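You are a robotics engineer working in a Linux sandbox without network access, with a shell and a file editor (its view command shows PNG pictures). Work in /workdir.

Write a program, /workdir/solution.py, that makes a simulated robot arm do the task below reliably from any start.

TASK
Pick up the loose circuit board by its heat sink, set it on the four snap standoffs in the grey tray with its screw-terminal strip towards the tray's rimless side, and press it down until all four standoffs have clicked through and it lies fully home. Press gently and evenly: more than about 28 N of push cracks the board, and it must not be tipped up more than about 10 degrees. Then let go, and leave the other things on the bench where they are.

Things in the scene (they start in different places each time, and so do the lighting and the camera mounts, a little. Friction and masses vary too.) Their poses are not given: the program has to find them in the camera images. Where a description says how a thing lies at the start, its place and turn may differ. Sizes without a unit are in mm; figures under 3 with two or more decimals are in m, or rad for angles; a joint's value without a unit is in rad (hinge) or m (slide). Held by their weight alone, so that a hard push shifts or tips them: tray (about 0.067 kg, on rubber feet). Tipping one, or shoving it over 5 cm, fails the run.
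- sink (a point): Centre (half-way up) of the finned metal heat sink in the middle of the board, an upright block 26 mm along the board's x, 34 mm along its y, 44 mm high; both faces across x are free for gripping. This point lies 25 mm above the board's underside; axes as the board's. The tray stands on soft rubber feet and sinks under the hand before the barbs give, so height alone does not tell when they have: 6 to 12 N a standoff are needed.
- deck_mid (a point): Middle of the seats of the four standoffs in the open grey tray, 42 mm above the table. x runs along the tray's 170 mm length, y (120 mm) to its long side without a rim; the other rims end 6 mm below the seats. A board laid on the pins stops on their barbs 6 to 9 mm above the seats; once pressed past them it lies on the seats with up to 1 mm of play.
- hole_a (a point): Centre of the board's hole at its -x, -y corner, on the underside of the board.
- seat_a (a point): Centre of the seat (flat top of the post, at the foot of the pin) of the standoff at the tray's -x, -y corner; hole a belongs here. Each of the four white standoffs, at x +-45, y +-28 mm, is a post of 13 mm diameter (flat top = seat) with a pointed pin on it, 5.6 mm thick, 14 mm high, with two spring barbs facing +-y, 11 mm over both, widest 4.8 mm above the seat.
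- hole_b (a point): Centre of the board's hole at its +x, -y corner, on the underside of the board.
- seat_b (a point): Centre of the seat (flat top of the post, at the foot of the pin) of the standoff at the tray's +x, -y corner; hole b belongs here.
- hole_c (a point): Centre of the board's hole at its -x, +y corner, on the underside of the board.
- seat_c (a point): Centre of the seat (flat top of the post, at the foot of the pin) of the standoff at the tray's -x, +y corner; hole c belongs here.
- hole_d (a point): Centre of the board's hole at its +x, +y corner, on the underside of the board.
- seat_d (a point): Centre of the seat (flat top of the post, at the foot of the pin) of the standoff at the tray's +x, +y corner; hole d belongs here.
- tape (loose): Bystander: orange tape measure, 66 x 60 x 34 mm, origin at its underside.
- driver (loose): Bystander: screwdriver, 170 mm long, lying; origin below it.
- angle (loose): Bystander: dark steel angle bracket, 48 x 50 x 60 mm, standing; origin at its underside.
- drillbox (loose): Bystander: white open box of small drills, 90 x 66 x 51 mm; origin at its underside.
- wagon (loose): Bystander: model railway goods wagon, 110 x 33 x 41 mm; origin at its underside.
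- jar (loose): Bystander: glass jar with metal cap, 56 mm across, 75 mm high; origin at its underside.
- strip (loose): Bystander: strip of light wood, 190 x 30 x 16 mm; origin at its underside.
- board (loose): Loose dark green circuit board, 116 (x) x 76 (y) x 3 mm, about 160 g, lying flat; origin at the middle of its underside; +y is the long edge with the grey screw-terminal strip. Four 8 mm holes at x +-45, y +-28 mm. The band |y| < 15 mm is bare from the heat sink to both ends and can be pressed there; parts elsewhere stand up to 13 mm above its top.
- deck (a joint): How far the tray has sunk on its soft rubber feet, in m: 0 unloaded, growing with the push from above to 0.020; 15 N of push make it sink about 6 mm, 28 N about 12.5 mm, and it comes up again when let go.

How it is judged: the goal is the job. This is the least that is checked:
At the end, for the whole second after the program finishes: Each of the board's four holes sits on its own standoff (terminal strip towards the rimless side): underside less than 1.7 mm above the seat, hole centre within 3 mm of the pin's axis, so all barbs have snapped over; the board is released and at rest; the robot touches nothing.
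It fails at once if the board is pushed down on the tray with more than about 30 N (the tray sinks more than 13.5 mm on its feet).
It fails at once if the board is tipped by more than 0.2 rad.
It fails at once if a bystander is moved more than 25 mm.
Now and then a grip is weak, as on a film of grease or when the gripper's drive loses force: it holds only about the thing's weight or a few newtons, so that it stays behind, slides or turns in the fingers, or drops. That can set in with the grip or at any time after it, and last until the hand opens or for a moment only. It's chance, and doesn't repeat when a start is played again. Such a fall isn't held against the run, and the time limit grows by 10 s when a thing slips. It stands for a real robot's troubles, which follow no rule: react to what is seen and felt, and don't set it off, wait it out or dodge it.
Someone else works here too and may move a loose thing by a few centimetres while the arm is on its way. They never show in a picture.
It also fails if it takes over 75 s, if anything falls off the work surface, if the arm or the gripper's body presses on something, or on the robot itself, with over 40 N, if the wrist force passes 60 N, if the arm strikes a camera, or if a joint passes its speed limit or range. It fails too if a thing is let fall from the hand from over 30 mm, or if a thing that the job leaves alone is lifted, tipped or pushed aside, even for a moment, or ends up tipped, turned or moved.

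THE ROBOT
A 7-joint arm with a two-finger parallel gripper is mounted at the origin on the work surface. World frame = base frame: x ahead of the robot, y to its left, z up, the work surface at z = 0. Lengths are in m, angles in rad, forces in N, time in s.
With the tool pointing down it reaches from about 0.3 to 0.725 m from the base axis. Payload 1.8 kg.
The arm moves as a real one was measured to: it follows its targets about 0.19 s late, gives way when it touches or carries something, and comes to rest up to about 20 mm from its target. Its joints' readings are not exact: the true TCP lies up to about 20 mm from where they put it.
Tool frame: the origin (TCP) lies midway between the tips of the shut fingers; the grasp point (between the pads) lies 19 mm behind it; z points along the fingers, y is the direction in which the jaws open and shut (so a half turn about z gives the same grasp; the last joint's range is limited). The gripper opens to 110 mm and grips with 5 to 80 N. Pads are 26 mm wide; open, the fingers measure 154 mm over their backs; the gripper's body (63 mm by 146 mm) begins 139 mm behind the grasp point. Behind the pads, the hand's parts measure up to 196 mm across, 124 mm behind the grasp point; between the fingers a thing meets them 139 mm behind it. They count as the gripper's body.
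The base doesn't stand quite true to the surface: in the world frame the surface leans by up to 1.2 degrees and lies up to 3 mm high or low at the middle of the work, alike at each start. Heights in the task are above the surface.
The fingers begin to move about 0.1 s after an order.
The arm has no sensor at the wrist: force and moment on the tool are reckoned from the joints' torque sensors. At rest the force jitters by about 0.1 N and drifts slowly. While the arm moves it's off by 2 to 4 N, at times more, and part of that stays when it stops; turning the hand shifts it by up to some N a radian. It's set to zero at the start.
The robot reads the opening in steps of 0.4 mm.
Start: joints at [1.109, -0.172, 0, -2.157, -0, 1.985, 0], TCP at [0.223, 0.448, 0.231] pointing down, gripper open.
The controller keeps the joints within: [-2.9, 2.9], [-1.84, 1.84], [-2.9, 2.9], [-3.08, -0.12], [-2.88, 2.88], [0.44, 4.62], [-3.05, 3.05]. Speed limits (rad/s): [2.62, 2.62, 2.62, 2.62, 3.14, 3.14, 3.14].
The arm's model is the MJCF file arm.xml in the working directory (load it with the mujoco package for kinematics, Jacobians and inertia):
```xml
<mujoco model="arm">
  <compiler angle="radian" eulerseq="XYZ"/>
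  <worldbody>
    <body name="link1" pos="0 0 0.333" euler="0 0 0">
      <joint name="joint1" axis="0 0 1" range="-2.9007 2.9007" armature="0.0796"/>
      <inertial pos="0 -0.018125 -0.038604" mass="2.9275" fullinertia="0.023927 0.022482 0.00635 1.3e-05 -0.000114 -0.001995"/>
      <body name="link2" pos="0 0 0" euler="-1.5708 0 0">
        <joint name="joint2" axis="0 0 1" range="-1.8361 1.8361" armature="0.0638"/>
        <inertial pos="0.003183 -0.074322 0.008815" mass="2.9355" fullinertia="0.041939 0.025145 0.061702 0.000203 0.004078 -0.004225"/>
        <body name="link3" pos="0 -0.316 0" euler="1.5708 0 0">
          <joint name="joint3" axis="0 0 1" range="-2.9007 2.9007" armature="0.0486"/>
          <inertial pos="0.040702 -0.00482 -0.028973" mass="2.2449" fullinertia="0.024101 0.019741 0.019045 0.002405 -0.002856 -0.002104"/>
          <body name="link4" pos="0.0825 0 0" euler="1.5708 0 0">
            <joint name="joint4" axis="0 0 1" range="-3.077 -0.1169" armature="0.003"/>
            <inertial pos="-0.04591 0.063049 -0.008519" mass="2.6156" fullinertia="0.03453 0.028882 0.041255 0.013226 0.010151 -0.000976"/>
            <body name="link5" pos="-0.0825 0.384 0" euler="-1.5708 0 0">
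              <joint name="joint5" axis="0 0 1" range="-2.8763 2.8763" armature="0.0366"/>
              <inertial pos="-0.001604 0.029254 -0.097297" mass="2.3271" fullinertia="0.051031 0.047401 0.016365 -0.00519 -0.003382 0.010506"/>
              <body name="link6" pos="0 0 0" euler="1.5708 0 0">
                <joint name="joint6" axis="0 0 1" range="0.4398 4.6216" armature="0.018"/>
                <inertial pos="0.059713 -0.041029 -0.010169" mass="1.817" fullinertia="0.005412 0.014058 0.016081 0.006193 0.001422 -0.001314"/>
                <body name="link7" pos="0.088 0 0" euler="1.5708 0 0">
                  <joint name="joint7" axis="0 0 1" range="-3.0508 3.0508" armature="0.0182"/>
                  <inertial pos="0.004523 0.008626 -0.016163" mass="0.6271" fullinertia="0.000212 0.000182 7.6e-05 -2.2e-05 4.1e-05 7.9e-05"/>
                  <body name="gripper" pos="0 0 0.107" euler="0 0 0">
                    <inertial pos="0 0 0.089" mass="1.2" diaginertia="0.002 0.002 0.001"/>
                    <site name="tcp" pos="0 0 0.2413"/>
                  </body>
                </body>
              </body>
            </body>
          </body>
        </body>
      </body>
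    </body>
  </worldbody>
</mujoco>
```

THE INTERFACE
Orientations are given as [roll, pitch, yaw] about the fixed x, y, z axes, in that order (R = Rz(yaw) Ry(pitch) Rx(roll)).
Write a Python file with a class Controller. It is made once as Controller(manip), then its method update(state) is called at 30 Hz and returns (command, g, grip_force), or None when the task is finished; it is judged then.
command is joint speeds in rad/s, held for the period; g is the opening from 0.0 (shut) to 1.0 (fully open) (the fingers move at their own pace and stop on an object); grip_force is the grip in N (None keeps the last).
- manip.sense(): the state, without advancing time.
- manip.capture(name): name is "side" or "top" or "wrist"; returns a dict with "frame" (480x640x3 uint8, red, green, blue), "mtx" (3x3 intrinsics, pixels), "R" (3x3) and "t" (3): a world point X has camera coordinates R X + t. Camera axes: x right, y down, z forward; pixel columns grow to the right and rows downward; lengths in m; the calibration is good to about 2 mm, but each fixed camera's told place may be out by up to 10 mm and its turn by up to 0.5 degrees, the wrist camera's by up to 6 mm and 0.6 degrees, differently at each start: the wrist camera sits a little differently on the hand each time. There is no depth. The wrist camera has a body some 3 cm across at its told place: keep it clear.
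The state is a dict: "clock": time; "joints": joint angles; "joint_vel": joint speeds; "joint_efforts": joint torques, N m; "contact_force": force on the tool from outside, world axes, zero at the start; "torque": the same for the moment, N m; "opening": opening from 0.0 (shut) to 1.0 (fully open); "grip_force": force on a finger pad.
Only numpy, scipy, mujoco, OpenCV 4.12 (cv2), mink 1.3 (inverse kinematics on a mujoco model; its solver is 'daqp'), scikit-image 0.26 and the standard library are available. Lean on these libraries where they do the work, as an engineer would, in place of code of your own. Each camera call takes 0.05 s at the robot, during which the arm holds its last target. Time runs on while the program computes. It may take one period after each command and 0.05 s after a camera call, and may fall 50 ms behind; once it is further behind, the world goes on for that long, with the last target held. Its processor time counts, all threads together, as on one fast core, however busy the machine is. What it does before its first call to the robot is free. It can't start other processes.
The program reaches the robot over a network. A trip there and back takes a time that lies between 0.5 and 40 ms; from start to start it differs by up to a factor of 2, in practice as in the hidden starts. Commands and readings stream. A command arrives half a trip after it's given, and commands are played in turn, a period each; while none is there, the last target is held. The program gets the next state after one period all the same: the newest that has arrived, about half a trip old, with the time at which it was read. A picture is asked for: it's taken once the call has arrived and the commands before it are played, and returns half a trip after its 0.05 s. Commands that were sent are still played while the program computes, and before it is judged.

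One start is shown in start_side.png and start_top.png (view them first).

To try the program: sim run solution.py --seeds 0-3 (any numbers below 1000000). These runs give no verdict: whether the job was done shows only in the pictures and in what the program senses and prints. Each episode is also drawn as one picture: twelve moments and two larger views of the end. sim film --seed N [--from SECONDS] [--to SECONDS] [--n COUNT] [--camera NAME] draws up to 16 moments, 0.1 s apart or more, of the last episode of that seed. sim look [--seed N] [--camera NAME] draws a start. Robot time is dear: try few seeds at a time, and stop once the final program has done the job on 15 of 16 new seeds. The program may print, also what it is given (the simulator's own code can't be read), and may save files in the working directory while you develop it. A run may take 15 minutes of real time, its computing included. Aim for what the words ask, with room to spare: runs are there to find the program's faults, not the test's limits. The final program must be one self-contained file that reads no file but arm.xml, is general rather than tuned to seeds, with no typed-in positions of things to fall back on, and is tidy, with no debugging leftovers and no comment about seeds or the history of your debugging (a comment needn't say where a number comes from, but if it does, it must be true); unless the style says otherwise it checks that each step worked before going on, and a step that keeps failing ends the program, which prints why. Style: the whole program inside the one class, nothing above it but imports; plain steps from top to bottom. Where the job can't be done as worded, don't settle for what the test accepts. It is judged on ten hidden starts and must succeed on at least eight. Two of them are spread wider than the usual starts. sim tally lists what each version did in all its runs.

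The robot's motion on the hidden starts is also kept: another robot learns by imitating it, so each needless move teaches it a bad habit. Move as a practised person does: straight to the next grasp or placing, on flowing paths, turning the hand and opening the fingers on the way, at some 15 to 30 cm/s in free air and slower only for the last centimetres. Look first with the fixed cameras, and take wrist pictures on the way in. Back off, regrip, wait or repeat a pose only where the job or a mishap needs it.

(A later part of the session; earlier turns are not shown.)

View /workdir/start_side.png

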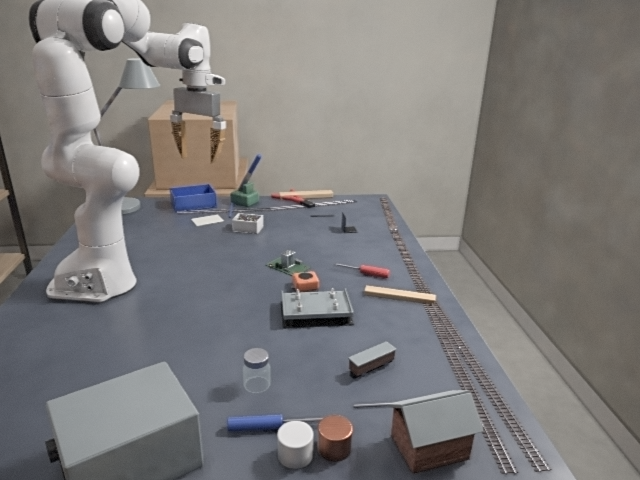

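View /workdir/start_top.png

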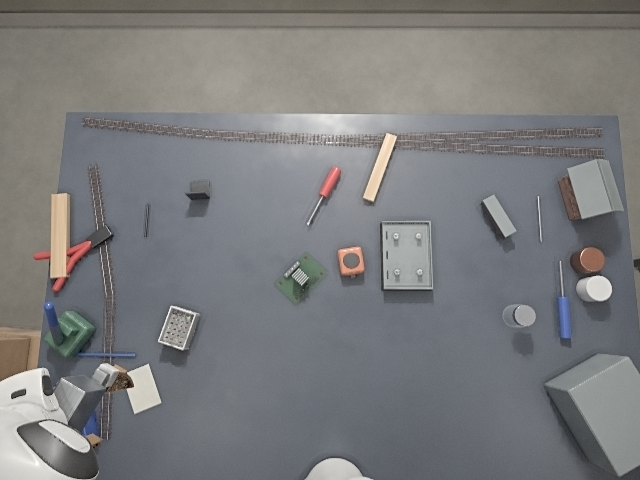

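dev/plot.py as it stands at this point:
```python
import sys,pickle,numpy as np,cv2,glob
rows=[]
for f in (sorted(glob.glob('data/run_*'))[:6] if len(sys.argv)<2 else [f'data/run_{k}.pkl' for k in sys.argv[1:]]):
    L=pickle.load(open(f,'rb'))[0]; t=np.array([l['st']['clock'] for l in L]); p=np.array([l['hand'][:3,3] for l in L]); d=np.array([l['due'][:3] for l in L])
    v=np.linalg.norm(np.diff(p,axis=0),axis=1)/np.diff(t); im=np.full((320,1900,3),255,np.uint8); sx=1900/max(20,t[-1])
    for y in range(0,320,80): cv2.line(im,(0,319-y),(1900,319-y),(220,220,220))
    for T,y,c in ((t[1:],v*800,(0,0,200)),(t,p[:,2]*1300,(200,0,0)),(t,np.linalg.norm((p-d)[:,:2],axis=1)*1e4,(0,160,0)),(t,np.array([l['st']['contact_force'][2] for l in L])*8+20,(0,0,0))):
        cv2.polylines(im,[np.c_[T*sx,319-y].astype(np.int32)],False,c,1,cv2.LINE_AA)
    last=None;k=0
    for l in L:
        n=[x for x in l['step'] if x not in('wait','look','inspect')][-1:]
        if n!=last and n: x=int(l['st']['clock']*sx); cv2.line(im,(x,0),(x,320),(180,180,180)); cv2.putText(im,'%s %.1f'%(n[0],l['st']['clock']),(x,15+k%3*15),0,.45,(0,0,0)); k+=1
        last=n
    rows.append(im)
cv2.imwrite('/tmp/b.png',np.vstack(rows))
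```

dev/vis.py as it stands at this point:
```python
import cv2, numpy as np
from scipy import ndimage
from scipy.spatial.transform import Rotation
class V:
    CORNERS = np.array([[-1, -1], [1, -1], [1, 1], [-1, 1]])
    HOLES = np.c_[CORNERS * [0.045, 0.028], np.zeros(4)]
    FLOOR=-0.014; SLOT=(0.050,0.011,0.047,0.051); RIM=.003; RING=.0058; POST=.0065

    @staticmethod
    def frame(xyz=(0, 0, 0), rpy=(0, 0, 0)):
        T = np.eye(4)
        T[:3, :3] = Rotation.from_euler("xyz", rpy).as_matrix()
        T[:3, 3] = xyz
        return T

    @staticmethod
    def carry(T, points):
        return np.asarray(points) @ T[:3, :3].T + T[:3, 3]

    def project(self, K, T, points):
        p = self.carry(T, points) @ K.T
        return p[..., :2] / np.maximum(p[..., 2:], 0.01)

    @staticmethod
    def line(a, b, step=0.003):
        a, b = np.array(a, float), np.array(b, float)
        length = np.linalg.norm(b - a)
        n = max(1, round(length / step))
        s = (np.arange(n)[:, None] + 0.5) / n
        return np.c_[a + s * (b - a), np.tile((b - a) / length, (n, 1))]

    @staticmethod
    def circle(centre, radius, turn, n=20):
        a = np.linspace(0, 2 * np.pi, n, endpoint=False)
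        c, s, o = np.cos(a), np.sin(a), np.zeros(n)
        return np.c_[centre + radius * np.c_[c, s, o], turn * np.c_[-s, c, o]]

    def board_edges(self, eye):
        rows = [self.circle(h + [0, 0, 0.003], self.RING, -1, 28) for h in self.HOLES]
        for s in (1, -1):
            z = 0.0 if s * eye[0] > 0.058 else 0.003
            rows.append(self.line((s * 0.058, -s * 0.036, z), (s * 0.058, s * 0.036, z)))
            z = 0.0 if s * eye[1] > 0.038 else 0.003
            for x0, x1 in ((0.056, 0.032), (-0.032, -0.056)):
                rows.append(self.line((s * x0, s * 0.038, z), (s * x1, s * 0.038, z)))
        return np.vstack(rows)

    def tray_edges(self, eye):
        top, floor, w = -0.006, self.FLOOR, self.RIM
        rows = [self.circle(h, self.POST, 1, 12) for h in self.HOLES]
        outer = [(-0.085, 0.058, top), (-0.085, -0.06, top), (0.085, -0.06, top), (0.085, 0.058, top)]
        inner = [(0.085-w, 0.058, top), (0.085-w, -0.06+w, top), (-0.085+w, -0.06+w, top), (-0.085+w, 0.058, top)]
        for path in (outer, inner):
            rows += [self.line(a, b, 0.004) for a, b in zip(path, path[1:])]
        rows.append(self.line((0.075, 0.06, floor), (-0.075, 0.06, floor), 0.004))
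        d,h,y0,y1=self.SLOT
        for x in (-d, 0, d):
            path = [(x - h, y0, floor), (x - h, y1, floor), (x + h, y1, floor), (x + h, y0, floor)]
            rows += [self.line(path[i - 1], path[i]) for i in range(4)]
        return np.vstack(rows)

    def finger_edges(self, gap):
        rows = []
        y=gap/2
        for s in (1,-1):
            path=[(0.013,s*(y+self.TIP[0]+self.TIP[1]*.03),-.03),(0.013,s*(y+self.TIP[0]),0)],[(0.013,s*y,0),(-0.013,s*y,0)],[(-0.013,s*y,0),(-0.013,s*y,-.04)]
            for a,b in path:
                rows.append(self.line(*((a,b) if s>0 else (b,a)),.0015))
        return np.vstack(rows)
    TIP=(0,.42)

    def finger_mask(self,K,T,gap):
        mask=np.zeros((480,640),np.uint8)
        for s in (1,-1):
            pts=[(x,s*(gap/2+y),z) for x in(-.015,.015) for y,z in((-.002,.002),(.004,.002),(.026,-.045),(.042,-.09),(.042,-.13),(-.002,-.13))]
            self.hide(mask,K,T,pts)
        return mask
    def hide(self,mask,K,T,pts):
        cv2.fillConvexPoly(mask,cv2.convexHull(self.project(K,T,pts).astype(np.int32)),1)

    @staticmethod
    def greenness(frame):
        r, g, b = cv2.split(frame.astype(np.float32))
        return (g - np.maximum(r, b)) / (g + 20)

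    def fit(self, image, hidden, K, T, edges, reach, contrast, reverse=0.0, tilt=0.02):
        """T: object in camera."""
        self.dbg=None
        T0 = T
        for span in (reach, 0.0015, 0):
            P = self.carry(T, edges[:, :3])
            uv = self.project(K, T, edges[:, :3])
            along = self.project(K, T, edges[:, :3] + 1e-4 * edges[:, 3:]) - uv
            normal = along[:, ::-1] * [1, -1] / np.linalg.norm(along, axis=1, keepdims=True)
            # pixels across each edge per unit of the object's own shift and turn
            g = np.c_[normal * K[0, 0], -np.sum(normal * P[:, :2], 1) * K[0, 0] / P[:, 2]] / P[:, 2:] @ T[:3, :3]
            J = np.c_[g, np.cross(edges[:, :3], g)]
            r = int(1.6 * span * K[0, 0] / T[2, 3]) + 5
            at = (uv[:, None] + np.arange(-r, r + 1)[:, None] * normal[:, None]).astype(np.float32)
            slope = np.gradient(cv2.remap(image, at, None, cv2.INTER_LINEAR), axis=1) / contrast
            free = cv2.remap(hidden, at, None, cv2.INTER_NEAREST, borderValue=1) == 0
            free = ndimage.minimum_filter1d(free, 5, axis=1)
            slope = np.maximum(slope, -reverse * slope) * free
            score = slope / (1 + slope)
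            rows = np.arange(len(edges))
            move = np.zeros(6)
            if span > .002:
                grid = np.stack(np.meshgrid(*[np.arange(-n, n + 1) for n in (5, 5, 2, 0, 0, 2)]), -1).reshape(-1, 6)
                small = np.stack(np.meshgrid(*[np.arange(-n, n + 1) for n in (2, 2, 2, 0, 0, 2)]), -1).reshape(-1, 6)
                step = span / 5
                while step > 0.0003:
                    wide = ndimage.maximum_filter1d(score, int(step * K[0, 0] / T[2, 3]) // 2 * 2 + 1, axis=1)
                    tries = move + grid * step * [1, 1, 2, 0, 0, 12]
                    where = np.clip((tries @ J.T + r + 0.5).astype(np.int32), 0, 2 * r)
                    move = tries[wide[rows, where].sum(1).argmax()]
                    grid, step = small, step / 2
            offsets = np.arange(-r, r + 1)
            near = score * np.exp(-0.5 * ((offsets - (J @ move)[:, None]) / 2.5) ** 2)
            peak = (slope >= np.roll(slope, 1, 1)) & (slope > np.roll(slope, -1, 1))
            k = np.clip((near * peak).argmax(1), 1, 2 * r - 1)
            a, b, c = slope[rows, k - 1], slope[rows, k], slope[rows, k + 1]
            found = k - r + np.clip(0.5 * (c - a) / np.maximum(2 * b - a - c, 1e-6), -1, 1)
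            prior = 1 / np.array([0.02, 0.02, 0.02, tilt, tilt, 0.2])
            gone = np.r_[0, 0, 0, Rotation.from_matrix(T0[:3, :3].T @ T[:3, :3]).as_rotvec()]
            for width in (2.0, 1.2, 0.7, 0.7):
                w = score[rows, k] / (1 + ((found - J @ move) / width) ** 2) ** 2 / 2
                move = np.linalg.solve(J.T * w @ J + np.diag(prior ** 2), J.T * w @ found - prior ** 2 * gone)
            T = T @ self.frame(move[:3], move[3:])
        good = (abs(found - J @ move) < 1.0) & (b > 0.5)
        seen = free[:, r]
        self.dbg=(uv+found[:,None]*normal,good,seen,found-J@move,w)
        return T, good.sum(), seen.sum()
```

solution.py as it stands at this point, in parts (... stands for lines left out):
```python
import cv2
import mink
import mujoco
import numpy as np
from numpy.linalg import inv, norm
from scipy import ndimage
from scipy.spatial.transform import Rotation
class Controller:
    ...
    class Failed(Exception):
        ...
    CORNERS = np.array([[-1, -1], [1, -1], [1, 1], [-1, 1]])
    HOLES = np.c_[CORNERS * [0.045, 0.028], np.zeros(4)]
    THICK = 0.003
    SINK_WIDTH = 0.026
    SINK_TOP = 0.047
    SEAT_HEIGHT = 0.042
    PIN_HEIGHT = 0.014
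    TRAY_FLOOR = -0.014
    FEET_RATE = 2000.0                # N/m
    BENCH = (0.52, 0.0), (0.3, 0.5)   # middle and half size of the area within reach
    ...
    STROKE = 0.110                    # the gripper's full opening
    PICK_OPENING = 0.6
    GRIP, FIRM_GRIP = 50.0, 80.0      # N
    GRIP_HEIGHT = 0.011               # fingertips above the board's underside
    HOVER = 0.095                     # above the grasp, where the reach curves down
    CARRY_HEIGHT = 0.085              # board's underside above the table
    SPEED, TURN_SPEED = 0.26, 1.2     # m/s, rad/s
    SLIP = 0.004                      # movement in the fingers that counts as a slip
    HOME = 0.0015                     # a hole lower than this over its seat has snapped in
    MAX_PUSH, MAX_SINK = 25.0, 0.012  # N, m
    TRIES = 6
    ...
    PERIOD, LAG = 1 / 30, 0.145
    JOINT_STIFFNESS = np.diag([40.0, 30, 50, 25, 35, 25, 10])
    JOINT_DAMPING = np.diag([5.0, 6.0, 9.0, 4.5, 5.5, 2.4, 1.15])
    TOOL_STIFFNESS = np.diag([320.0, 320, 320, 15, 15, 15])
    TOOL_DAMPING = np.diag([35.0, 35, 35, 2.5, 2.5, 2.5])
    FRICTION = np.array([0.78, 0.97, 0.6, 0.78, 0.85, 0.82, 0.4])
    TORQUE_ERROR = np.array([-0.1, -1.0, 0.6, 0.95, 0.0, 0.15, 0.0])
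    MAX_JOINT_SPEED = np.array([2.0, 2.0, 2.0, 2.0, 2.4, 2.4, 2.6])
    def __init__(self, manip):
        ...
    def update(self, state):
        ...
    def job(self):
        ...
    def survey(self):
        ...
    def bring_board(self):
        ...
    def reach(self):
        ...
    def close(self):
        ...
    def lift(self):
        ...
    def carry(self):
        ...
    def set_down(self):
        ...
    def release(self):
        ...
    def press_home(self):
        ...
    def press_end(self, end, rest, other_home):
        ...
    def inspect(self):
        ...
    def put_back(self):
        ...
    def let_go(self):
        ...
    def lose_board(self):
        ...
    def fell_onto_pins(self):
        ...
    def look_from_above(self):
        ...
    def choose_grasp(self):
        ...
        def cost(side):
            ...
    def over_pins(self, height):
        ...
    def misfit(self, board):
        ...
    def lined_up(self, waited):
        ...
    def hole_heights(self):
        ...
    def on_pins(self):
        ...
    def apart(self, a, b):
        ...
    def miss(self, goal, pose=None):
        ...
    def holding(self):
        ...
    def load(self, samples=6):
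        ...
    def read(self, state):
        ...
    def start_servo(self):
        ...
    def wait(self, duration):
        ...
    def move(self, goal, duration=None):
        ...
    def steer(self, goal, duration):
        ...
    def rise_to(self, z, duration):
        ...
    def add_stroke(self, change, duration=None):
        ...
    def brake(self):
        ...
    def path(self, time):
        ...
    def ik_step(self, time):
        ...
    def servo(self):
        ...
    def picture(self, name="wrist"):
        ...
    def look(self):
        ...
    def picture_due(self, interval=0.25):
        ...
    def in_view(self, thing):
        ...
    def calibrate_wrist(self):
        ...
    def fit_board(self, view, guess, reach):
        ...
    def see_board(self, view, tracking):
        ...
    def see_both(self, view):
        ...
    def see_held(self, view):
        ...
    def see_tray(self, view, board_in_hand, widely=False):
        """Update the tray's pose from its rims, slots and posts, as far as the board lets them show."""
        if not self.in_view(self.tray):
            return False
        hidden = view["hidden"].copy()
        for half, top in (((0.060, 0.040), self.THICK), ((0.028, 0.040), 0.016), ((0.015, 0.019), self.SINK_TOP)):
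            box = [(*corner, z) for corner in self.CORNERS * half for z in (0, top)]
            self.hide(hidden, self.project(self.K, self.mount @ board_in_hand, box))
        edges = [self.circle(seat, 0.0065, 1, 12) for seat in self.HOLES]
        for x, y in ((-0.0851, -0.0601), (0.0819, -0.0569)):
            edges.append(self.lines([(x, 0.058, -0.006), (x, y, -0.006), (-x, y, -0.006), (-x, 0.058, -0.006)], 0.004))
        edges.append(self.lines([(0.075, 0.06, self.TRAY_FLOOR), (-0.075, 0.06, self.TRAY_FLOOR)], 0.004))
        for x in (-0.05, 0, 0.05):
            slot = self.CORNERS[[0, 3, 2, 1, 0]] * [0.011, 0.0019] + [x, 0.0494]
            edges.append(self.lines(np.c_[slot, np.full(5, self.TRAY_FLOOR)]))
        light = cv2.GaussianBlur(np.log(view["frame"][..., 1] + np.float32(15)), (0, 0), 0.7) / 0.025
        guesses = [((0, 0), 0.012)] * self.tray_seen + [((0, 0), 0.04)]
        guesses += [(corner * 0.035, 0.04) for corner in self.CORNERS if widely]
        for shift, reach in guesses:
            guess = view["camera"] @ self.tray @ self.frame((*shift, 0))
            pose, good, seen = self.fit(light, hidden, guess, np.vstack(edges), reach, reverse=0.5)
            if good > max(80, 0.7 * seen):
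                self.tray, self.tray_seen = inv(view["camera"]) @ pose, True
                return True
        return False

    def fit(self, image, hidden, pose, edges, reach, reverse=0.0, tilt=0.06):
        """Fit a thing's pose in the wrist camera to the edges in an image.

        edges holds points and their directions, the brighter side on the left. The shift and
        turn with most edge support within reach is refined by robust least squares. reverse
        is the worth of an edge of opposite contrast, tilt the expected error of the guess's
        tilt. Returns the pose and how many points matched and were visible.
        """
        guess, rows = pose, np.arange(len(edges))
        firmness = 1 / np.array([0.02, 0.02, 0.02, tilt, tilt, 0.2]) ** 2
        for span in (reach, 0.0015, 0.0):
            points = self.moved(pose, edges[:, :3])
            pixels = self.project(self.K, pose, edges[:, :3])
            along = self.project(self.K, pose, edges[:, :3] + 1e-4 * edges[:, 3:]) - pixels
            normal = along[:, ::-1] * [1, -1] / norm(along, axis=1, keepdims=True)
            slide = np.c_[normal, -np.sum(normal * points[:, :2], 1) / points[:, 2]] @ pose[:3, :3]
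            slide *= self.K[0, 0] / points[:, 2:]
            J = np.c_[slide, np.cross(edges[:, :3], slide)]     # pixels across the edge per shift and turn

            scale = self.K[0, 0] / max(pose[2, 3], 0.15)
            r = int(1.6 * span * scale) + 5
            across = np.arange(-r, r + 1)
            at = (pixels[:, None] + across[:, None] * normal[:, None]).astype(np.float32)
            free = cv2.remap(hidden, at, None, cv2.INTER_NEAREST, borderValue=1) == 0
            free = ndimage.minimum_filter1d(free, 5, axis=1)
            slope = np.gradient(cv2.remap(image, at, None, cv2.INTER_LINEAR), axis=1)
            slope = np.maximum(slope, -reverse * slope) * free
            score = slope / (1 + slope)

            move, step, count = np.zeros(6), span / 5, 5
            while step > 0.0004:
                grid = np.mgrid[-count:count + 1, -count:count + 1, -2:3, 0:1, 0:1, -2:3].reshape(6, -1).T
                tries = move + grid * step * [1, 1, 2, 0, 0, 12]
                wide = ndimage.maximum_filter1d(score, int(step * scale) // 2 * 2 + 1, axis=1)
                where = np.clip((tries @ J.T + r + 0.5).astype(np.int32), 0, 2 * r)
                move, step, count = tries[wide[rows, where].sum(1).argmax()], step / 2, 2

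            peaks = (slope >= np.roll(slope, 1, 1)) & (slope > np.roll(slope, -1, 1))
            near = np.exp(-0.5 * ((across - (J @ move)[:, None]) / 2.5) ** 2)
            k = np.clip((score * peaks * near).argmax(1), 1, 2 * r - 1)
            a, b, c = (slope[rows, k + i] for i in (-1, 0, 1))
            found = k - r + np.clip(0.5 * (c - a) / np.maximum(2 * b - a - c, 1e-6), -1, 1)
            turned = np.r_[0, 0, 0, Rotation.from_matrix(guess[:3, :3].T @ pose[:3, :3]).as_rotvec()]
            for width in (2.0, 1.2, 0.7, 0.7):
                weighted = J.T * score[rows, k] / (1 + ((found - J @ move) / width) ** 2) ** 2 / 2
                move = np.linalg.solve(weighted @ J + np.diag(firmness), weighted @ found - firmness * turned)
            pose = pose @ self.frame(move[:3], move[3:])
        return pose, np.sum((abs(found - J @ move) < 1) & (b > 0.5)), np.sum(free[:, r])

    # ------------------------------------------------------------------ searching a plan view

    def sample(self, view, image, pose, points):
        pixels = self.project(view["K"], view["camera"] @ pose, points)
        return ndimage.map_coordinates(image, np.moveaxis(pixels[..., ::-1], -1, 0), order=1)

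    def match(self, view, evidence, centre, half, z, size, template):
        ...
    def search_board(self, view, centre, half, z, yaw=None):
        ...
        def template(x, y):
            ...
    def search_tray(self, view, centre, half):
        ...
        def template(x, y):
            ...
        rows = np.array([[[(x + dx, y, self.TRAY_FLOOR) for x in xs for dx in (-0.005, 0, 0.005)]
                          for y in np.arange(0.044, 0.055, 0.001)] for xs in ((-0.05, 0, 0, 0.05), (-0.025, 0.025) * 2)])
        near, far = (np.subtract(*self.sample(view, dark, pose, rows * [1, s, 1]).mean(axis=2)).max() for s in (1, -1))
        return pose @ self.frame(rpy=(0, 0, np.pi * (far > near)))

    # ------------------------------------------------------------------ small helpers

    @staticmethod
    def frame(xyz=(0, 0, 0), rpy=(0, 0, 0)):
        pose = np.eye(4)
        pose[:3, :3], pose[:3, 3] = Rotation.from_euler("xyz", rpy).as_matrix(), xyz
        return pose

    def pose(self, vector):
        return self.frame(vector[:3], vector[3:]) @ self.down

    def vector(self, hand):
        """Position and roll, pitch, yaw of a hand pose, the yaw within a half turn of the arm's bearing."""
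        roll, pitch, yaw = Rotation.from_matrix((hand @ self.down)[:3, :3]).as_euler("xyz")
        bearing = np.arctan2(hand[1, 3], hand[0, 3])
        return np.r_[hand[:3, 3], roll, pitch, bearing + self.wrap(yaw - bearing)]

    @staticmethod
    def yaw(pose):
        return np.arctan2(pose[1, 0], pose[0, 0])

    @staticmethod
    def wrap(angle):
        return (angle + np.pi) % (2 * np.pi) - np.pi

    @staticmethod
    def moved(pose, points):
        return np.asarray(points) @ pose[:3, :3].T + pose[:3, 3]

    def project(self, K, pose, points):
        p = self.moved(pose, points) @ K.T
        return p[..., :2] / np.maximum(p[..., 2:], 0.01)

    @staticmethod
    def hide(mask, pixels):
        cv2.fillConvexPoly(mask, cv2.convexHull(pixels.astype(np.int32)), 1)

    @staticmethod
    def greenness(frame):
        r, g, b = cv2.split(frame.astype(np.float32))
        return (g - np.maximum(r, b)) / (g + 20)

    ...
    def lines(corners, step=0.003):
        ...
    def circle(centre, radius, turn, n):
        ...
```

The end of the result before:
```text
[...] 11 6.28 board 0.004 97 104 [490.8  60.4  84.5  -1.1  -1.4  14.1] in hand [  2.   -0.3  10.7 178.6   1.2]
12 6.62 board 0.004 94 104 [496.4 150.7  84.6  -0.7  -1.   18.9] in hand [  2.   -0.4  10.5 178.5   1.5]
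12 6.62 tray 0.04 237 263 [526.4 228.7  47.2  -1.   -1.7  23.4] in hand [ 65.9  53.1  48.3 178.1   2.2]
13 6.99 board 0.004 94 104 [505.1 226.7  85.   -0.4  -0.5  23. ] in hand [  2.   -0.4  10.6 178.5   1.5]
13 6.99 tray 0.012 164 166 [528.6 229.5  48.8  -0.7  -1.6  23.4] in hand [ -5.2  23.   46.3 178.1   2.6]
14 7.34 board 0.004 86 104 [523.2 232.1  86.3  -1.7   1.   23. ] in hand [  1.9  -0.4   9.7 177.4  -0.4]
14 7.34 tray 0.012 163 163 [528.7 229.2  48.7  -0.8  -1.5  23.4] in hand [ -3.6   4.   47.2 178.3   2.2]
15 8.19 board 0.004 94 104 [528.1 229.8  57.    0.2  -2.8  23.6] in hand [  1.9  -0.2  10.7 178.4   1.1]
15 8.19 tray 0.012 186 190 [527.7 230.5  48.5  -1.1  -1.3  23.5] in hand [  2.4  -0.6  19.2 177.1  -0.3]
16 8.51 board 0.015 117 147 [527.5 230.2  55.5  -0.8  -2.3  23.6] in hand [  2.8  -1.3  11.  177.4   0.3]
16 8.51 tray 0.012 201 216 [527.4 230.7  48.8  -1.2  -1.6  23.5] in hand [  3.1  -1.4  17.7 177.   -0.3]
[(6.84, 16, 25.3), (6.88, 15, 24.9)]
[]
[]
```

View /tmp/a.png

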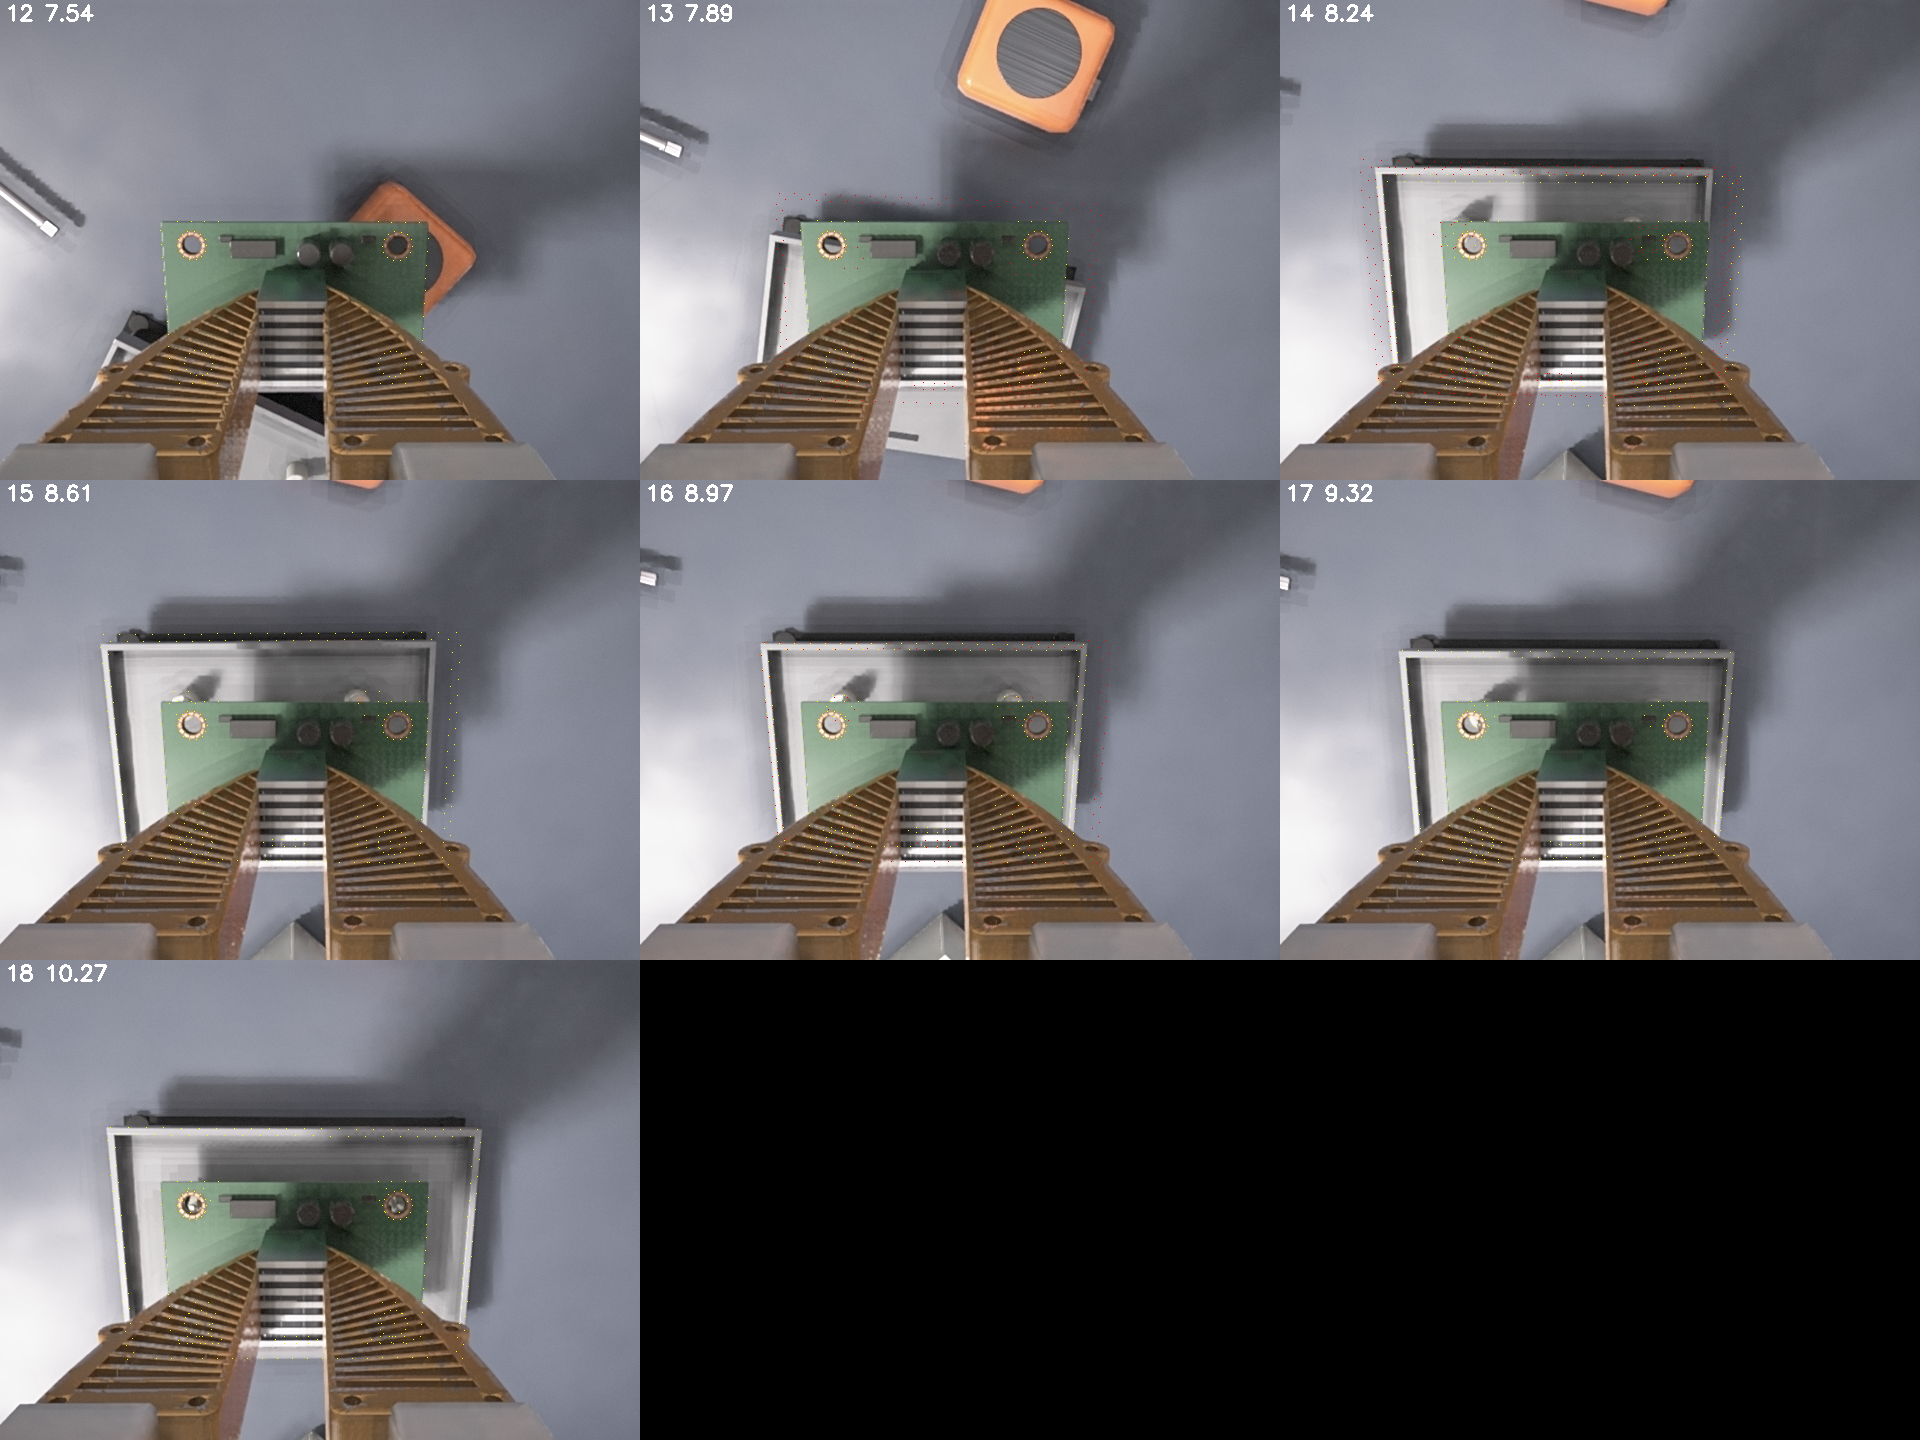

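```bash
cd /workdir; cp solution.py dev/v1sol.py; python - <<'E'
s=open('solution.py').read()
def rep(a,b):
    global s
    assert s.count(a)==1,(a,s.count(a)); s=s.replace(a,b)
def between(a,b,new):
    global s
    i=s.index(a); j=s.index(b,i); s=s[:i]+new+s[j:]
between("            move, step, count = np.zeros(6)","            peaks =",'''            move = self.best_support(np.where(free, score, 0.25), J, span, min(span, depth), scale) if span else np.zeros(6)
''')
rep("        for span in (reach, 0.0015, 0.0):","        for span in (reach, 0.002, 0.0):")
rep("edges, reach, reverse=0.0, tilt=0.06):","edges, reach, depth=1.0, reverse=0.0, tilt=0.06):")
rep("""turn with most edge support within reach is refined by robust least squares. reverse
        is the worth of an edge of opposite contrast, tilt the expected error of the guess's
        tilt. Returns the pose and how many points matched and were visible.""","""turn with most edge support within reach (and depth, in height) is refined by robust
        least squares. reverse is the worth of an edge of opposite contrast, tilt the expected
        error of the guess's tilt. Returns the pose and how many points matched and were visible.""")
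rep("r = int(1.6 * span * scale) + 5","r = int(1.4 * span * scale) + 6")
rep("    # ------------------------------------------------------------------ searching",'''    @staticmethod
    def best_support(score, J, span, depth, scale):
        """Coarse-to-fine search for the shift and turn that put most edge points on strong edges."""
        r = score.shape[1] // 2
        used = np.ptp(score, axis=1) > 0
        score, J = score[used], J[used].astype(np.float32)
        count = max(2, round(span / 0.003))
        step = np.array([span / count, span / count, depth / 2, 0, 0, min(0.03, 4 * span)], np.float32)
        move = np.zeros(6, np.float32)
        while step[0] > 0.0004:
            thin = slice(None, None, 1 + count // 6)
            grid = np.mgrid[-count:count + 1, -count:count + 1, -2:3, 0:1, 0:1, -2:3].reshape(6, -1).T
            tries = move + grid.astype(np.float32) * step
            wide = ndimage.maximum_filter1d(score[thin], int(step[0] * scale) // 2 * 2 + 1, axis=1)
            where = np.clip(tries @ J[thin].T + (r + 0.5), 0, 2 * r).astype(np.int32)
            support = wide.ravel().take(where + np.arange(len(wide), dtype=np.int32) * wide.shape[1]).sum(axis=1)
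            move, step, count = tries[support.argmax()], step / 2, 2
        return move.astype(float)

    # ------------------------------------------------------------------ searching''')
rep("np.vstack(edges), reach, reverse=0.5)","np.vstack(edges), reach, depth=0.012, reverse=0.5)")
rep("""            if good > max(80, 0.7 * seen):
                self.tray, self.tray_seen = inv(view["camera"]) @ pose, True
""","""            pose = inv(view["camera"]) @ pose
            if good > max(90, 0.72 * seen) and abs(pose[2, 3] - self.tray[2, 3]) < 0.018:
                self.tray, self.tray_seen = pose, True
""")
open('solution.py','w').write(s)
E
cat > dev/bench.py <<'E'
import sys,glob,pickle,time,importlib; sys.path[:0]=['.','dev']
import numpy as np; from numpy.linalg import inv
from multiprocessing import Pool
sol=importlib.import_module(sys.argv[1])
def go(f):
    L,P,F,M,M0=pickle.load(open(f,'rb')); c=sol.Controller(None); c.mount,c.told_mount,c.K=M,M0,P[1]['K']; r=np.random.default_rng(0); out=[]
    T=[l['tray'] for l in L if 'release' in l['step']]
    if not T: return []
    T=T[-1]; Q=[]; of=c.fit
    def fit(*a,**k): x=of(*a,**k); Q.append(x[1:]); return x
    c.fit=fit
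    for i,p in enumerate(P[1:],1):
        st=[l['step'] for l in L if l['st']['clock']==p['t']]
        if not st or 'carry' not in st[0]: continue
        c.hand=p['hand']; held=inv(M)@[f for f in F if f[0]==i and f[1]=='board'][-1][4]; c.table=T[2,3]-.042
        c.tray=T
        if not c.in_view(T): continue
        res=[]
        for k in range(8):
            c.tray_seen=False; c.tray=c.frame(T[:3,3]+r.uniform(-1,1,3)*[.032,.032,.008],(0,0,c.yaw(T)+r.uniform(-.05,.05))); t=time.process_time()
            ok=c.see_tray(p,held); t=time.process_time()-t; e=np.linalg.norm((c.tray-T)[:3,3])
            res.append((0 if not ok else 1 if e<.009 else 2,t,Q[-1][0]/max(1,Q[-1][1])))
        out.append((f,i,np.linalg.norm((p['hand']-T)[:2,3]),res))
    return out
with Pool(4) as p: R=sum(p.map(go,glob.glob('data/run_*')+(glob.glob('data/old/run_*') if len(sys.argv)>2 else [])),[])
for f,i,d,res in R:
    if any(x[0]!=1 for x in res): print(f[-16:],i,'%.3f'%d,''.join('.+X'[x[0]] for x in res),np.round([x[2] for x in res],2))
A=np.array([x for r in R for x in r[3]]); print(np.bincount(A[:,0].astype(int)),A[:,1].mean(),A[:,1].max(),np.percentile(A[A[:,0]==1,2],[0,5,25,50]))
E
export OMP_NUM_THREADS=1; python dev/bench.py v1sol; python dev/bench.py solution
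```

```text
run_187_-122.pkl 10 0.173 +.+...+. [0.94 0.4  0.94 0.94 0.46 0.46 0.78 0.55]
run_-305_169.pkl 13 0.054 ........ [0.16 0.2  0.89 0.16 0.19 0.4  0.22 0.15]
run_-305_169.pkl 14 0.017 ........ [0.55 0.61 0.69 0.49 0.47 0.66 0.43 0.51]
run_-305_169.pkl 15 0.013 ++..+.+. [0.78 0.72 0.46 0.57 0.73 0.66 0.73 0.56]
run_-305_169.pkl 17 0.008 .+++++++ [0.55 0.82 0.83 0.83 0.73 0.73 0.88 0.85]
run_160_-290.pkl 14 0.065 ........ [0.87 0.83 0.07 0.07 0.68 0.68 0.98 0.87]
run_160_-290.pkl 15 0.024 +.+.+... [0.86 0.35 1.   0.52 1.   0.41 0.42 0.47]
run_160_-290.pkl 16 0.017 .+++.+.. [0.54 0.8  0.97 0.81 0.58 0.97 0.54 0.59]
run_160_-290.pkl 17 0.003 .+...+++ [0.6  0.97 0.65 0.66 0.65 0.97 0.97 0.97]
/run_-65_253.pkl 13 0.022 .+..X.+X [0.38 0.98 0.39 0.61 0.82 0.62 0.87 0.72]
/run_-65_253.pkl 14 0.003 +.+.++.. [1.   0.62 1.   0.64 1.   1.   0.64 0.53]
[55 63  2] 0.013848949749999999 0.022660028 [0.71511628 0.73134106 0.80202614 0.90114068]
run_187_-122.pkl 10 0.173 +.+...++ [0.93 0.48 0.94 0.94 0.44 0.44 0.94 0.78]
run_-305_169.pkl 13 0.054 ........ [0.95 0.95 0.95 0.95 0.95 0.43 0.95 0.44]
run_-305_169.pkl 14 0.017 +.+..+.. [0.78 0.65 0.8  0.67 0.67 0.78 0.68 0.69]
run_-305_169.pkl 15 0.013 ++.+++++ [0.81 0.82 0.71 0.8  0.78 0.8  0.73 0.79]
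run_-305_169.pkl 16 0.006 +++.++++ [0.79 0.79 0.78 0.63 0.78 0.79 0.78 0.78]
run_160_-290.pkl 14 0.065 ........ [1.02 1.   1.   1.   1.   1.   0.98 1.02]
run_160_-290.pkl 17 0.003 ++...+++ [0.97 0.97 0.66 0.66 0.66 0.97 0.97 0.97]
/run_-65_253.pkl 13 0.022 ++X+.+++ [0.99 0.98 0.82 0.99 0.54 0.99 0.98 0.87]
/run_-65_253.pkl 14 0.003 +.++++.. [1.   0.64 1.   1.   1.   1.   0.64 0.64]
[34 85  1] 0.014304926241666667 0.040480311000000005 [0.73372781 0.77882877 0.82954545 0.95238095]
```

```bash
cd /workdir; export OMP_NUM_THREADS=1; sed -i 's/Q.append(x\[1:\]); return x/Q.append(x[1:]+(x[0],)); return x/; s/^            res.append((0/            if "v" in os.environ and not(ok and e<.009): D=inv(T)@inv(p["camera"])@Q[-1][2]; print(f[-12:],i,Q[-1][:2],(D[:3,3]*1e3).round(1),np.degrees(sol.Rotation.from_matrix(D[:3,:3]).as_rotvec()).round(1))\n&/; s/^import sys,/import os,sys,/' dev/bench.py; v=1 python dev/bench.py solution | sed 's/np.int64//g' | sort
```

```text
-305_169.pkl 13 ((59), (134)) [ -0.4 -30.   -0.7] [-0.3  1.  -0.2]
-305_169.pkl 13 ((59), (137)) [ -0.7 -30.8  -0.5] [0.2 0.5 0. ]
-305_169.pkl 13 ((69), (73)) [-1.4 -1.5 -0.5] [ 0.1 -0.8  0. ]
-305_169.pkl 13 ((69), (73)) [-1.4 -1.5 -0.5] [ 0.1 -0.8 -0. ]
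-305_169.pkl 13 ((69), (73)) [-1.4 -1.5 -0.5] [ 0.1 -0.8 -0. ]
-305_169.pkl 13 ((69), (73)) [-1.4 -1.5 -0.5] [ 0.1 -0.8 -0. ]
-305_169.pkl 13 ((69), (73)) [-1.4 -1.5 -0.5] [ 0.1 -0.8 -0. ]
-305_169.pkl 13 ((69), (73)) [-1.4 -1.5 -0.5] [ 0.1 -0.8 -0. ]
-305_169.pkl 14 ((105), (152)) [ 1.3 -4.6  2.3] [0.8 1.5 0.2]
-305_169.pkl 14 ((106), (157)) [ 3.9 -3.8 -6. ] [0.9 0.6 0.3]
-305_169.pkl 14 ((110), (165)) [-0.2 -5.3  7. ] [-0.   2.  -0.1]
-305_169.pkl 14 ((112), (168)) [-0.2 -5.3  7.1] [ 0.1  2.1 -0.1]
-305_169.pkl 14 ((115), (176)) [-7.4 -6.3 26.5] [1.4 2.7 0.5]
-305_169.pkl 15 ((122), (173)) [-0.8 -1.8  7.3] [1.1 1.1 0.3]
-305_169.pkl 16 ((119), (190)) [ -2.1  -0.8 -11.9] [-0.2  0.9 -0.1]
/run_-65_253.pkl 13 0.022 ++X+.+++ [0.99 0.98 0.82 0.99 0.54 0.99 0.98 0.87]
/run_-65_253.pkl 14 0.003 +.++++.. [1.   0.64 1.   1.   1.   1.   0.64 0.64]
160_-290.pkl 14 ((46), (46)) [ 2.7 -0.3  3.4] [-0.3  0.4 -0.3]
160_-290.pkl 14 ((46), (46)) [ 2.7 -0.3  3.4] [-0.3  0.4 -0.3]
160_-290.pkl 14 ((46), (47)) [ 3.3 -1.   2.9] [ 0.2  1.2 -0.1]
160_-290.pkl 14 ((47), (46)) [ 2.7 -0.3  3.4] [-0.3  0.5 -0.3]
160_-290.pkl 14 ((47), (46)) [ 2.9 -0.6  3.1] [-0.1  0.7 -0.2]
160_-290.pkl 14 ((47), (47)) [ 2.8 -0.4  3.5] [-0.2  0.6 -0.2]
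160_-290.pkl 14 ((48), (48)) [ 2.9 -0.5  3.2] [-0.1  0.7 -0.2]
160_-290.pkl 14 ((48), (48)) [ 2.9 -0.5  3.2] [-0.1  0.7 -0.2]
160_-290.pkl 17 ((134), (204)) [ 0.2 11.1 -0.2] [ 0.4 -0.3 -0.1]
160_-290.pkl 17 ((134), (204)) [ 0.2 11.1 -0.3] [ 0.4 -0.2 -0.1]
160_-290.pkl 17 ((135), (205)) [ 0.2 11.1 -0.2] [ 0.4 -0.3 -0.1]
187_-122.pkl 10 ((136), (145)) [5.  0.8 3.3] [ 0.6 -1.  -0.1]
187_-122.pkl 10 ((70), (160)) [5.  9.6 2.9] [ 0.5 -0.6 -0.1]
187_-122.pkl 10 ((70), (160)) [5.  9.6 2.9] [ 0.5 -0.6 -0.1]
187_-122.pkl 10 ((82), (171)) [ 5.2 12.9  0.3] [ 1.4  1.2 -0.5]
[34 85  1] 0.015708549175 0.030039584 [0.73372781 0.77882877 0.82954545 0.95238095]
_-65_253.pkl 13 ((103), (189)) [ 3.8 10.7 -9. ] [ 0.2  0.7 -0.1]
_-65_253.pkl 13 ((139), (170)) [ 4.8 -1.8 -9.2] [ 0.   2.3 -0.2]
_-65_253.pkl 14 ((120), (188)) [ 1.1 10.7 -0.2] [ 0.3  1.  -0.1]
_-65_253.pkl 14 ((121), (189)) [ 1.2 10.6 -0.2] [ 0.3  1.2 -0.1]
_-65_253.pkl 14 ((121), (189)) [ 1.3 10.6 -0.2] [ 0.3  1.2 -0.1]
run_-305_169.pkl 13 0.054 ........ [0.95 0.95 0.95 0.95 0.95 0.43 0.95 0.44]
run_-305_169.pkl 14 0.017 +.+..+.. [0.78 0.65 0.8  0.67 0.67 0.78 0.68 0.69]
run_-305_169.pkl 15 0.013 ++.+++++ [0.81 0.82 0.71 0.8  0.78 0.8  0.73 0.79]
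run_-305_169.pkl 16 0.006 +++.++++ [0.79 0.79 0.78 0.63 0.78 0.79 0.78 0.78]
run_160_-290.pkl 14 0.065 ........ [1.02 1.   1.   1.   1.   1.   0.98 1.02]
run_160_-290.pkl 17 0.003 ++...+++ [0.97 0.97 0.66 0.66 0.66 0.97 0.97 0.97]
run_187_-122.pkl 10 0.173 +.+...++ [0.93 0.48 0.94 0.94 0.44 0.44 0.94 0.78]
```

```bash
cd /workdir; export OMP_NUM_THREADS=1; python - <<'E'
s=open('solution.py').read()
def rep(a,b):
    global s
    assert s.count(a)==1,(a,s.count(a)); s=s.replace(a,b)
def between(a,b,new):
    global s
    i=s.index(a); j=s.index(b,i); s=s[:i]+new+s[j:]
between("        r = score.shape[1] // 2\n","    # ------------------------------------------------------------------ searching",'''        used = np.ptp(score, axis=1) > 0
        score, J, r = score[used], J[used][:, [0, 1, 2, 5]].astype(np.float32), score.shape[1] // 2

        def support(tries, spacing, thin=1):
            wide = ndimage.maximum_filter1d(score[::thin], int(spacing * scale) // 2 * 2 + 1, axis=1)
            where = np.clip(tries.reshape(-1, 4).astype(np.float32) @ J[::thin].T + (r + 0.5), 0, 2 * r).astype(np.int32)
            where += np.arange(len(wide), dtype=np.int32) * wide.shape[1]
            return wide.take(where).sum(axis=1).reshape(tries.shape[:-1])

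        n = max(2, round(span / 0.003))
        step = np.array([span / n, span / n, depth / 2, min(0.03, 4 * span)])
        tries = np.moveaxis(np.mgrid[-n:n + 1, -n:n + 1, -2:3, -2:3], 0, -1) * step
        value = support(tries, step[0], 1 + n // 7)
        peaks = value == ndimage.maximum_filter(value, (3, 3, 1, 3))
        moves = tries[peaks][np.argsort(-value[peaks])[:16]]
        around = np.mgrid[-1:2, -1:2, -1:2, -1:2].reshape(4, -1).T
        for share in (0.6, 0.3, 0.15):
            tries = moves[:, None] + around * step * share
            value = support(tries, max(step[0] * share, 2 / scale))
            moves = tries[np.arange(len(moves)), value.argmax(axis=1)]
        x, y, z, turn = moves[value.max(axis=1).argmax()]
        return np.array([x, y, z, 0, 0, turn])

''')
rep("            move = self.best_support(np.where(free, score, 0.25), J, span, min(span, depth), scale) if span else np.zeros(6)\n","""            move = np.zeros(6)
            if span > 0.002:
                move = self.best_support(np.where(free, score, 0.25), J, span, min(span, depth), scale)
""")
rep("for span in (reach, 0.002, 0.0):","for span in (reach, 0.0, 0.0):"); rep("if span > 0.002:","if span:")
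rep("        return pose, np.sum((abs(found - J @ move) < 1) & (b > 0.5)), np.sum(free[:, r])","        return pose, np.sum((abs(found - J @ move) < 1) & (b > 0.5) & free[:, r]), np.sum(free[:, r])")
rep("/ 0.025\n        guesses","/ 0.04\n        guesses")
open('solution.py','w').write(s)
E
v=1 python dev/bench.py solution | sed 's/np.int64//g' | sort | uniq -w 30; sed 's#/ 0.04$#/ 0.025#' solution.py > dev/alt.py; python dev/bench.py alt
```

```text
-305_169.pkl 13 ((60), (79)) [-4.3 -4.4  4.7] [ 0.1 -2.3  0.7]
-305_169.pkl 13 ((68), (73)) [-1.4 -1.5 -0.5] [ 0.1 -0.7  0. ]
-305_169.pkl 13 ((69), (73)) [-1.4 -1.5 -0.5] [ 0.1 -0.7  0. ]
-305_169.pkl 14 ((103), (150)) [ 1.  -4.5  2.4] [1.2 1.2 0.4]
-305_169.pkl 14 ((104), (159)) [-1.  -1.5  7.7] [1.2 1.3 0.4]
-305_169.pkl 14 ((107), (155)) [ 1.3 -5.1  1.6] [ 0.2  1.2 -0.1]
-305_169.pkl 14 ((80), (162)) [-0.7 -4.3  7. ] [0.5 1.3 0.1]
-305_169.pkl 14 ((99), (174)) [-2.9 -1.9 13.3] [1.3 1.7 0.4]
-305_169.pkl 15 ((109), (154)) [ 1.1 -1.1  2. ] [1.  1.  0.3]
/run_-65_253.pkl 14 0.003 +.++++.. [1.   0.6  1.   1.   1.   1.   0.63 0.53]
160_-290.pkl 14 ((45), (46)) [ 2.8 -0.4  3.4] [-0.3  0.5 -0.3]
160_-290.pkl 14 ((45), (47)) [ 3.3 -1.   2.9] [ 0.2  1.2 -0. ]
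160_-290.pkl 14 ((46), (47)) [ 2.8 -0.4  3.3] [-0.3  0.5 -0.3]
160_-290.pkl 14 ((47), (48)) [ 2.9 -0.6  3.3] [-0.1  0.8 -0.2]
160_-290.pkl 16 ((85), (153)) [ 1.3  1.6 -0.2] [ 0.4  0.8 -0.1]
160_-290.pkl 17 ((135), (205)) [ 0.3 11.1 -0.3] [ 0.4 -0.1 -0.1]
187_-122.pkl 10 ((118), (144)) [6.3 1.4 6.5] [ 0.6 -1.5 -0. ]
187_-122.pkl 10 ((136), (145)) [5.  0.8 3.2] [ 0.6 -1.  -0.1]
187_-122.pkl 10 ((137), (146)) [5.  0.8 3.2] [ 0.7 -1.  -0.1]
[30 89  1] 0.017518654933333336 0.042189872 [0.72486772 0.73813802 0.82386364 0.95530726]
_-65_253.pkl 14 ((102), (192)) [ 1.3 14.3 -0.3] [ 0.4  1.4 -0.1]
_-65_253.pkl 14 ((119), (199)) [ 1.1 10.7 -0.1] [ 0.1  1.1 -0.1]
_-65_253.pkl 14 ((120), (189)) [ 1.3 10.7 -0.3] [ 0.3  1.3 -0.1]
run_-305_169.pkl 13 0.054 ........ [0.93 0.95 0.76 0.95 0.95 0.95 0.95 0.95]
run_-305_169.pkl 14 0.017 ..+..+.. [0.69 0.57 0.77 0.49 0.65 0.77 0.65 0.69]
run_-305_169.pkl 15 0.013 ++++++.+ [0.74 0.76 0.77 0.76 0.76 0.74 0.71 0.75]
run_160_-290.pkl 14 0.065 ........ [0.98 0.98 0.98 0.98 0.98 0.98 0.96 0.98]
run_160_-290.pkl 16 0.017 +++++++. [0.97 0.97 0.97 0.97 0.97 0.97 0.97 0.56]
run_160_-290.pkl 17 0.003 ++++.+++ [0.96 0.97 0.97 0.97 0.66 0.97 0.97 0.97]
run_187_-122.pkl 10 0.173 +++.+.X+ [0.93 0.94 0.94 0.94 0.94 0.94 0.82 0.94]
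run_187_-122.pkl 10 0.173 +X+...++ [0.93 0.79 0.94 0.94 0.48 0.48 0.94 0.94]
run_-305_169.pkl 13 0.054 ........ [0.95 0.95 0.88 0.95 0.95 0.46 0.95 0.95]
run_-305_169.pkl 14 0.017 ..+..+.+ [0.65 0.5  0.79 0.46 0.65 0.78 0.65 0.73]
run_-305_169.pkl 15 0.013 .+++++.. [0.69 0.79 0.77 0.79 0.78 0.77 0.69 0.69]
run_-305_169.pkl 17 0.008 +++++++. [0.82 0.83 0.83 0.83 0.73 0.73 0.83 0.68]
run_160_-290.pkl 14 0.065 ........ [1.   0.98 0.98 0.98 1.   1.   0.96 0.98]
run_160_-290.pkl 16 0.017 .++++++. [0.54 0.97 0.97 0.97 0.97 0.97 0.97 0.58]
run_160_-290.pkl 17 0.003 .+...+++ [0.59 0.97 0.65 0.66 0.66 0.97 0.97 0.97]
/run_-65_253.pkl 14 0.003 +.+.++.. [1.   0.59 1.   0.63 1.   1.   0.64 0.53]
[38 81  1] 0.016483207141666664 0.02496816899999993 [0.72666667 0.73655914 0.82954545 0.95260664]
```

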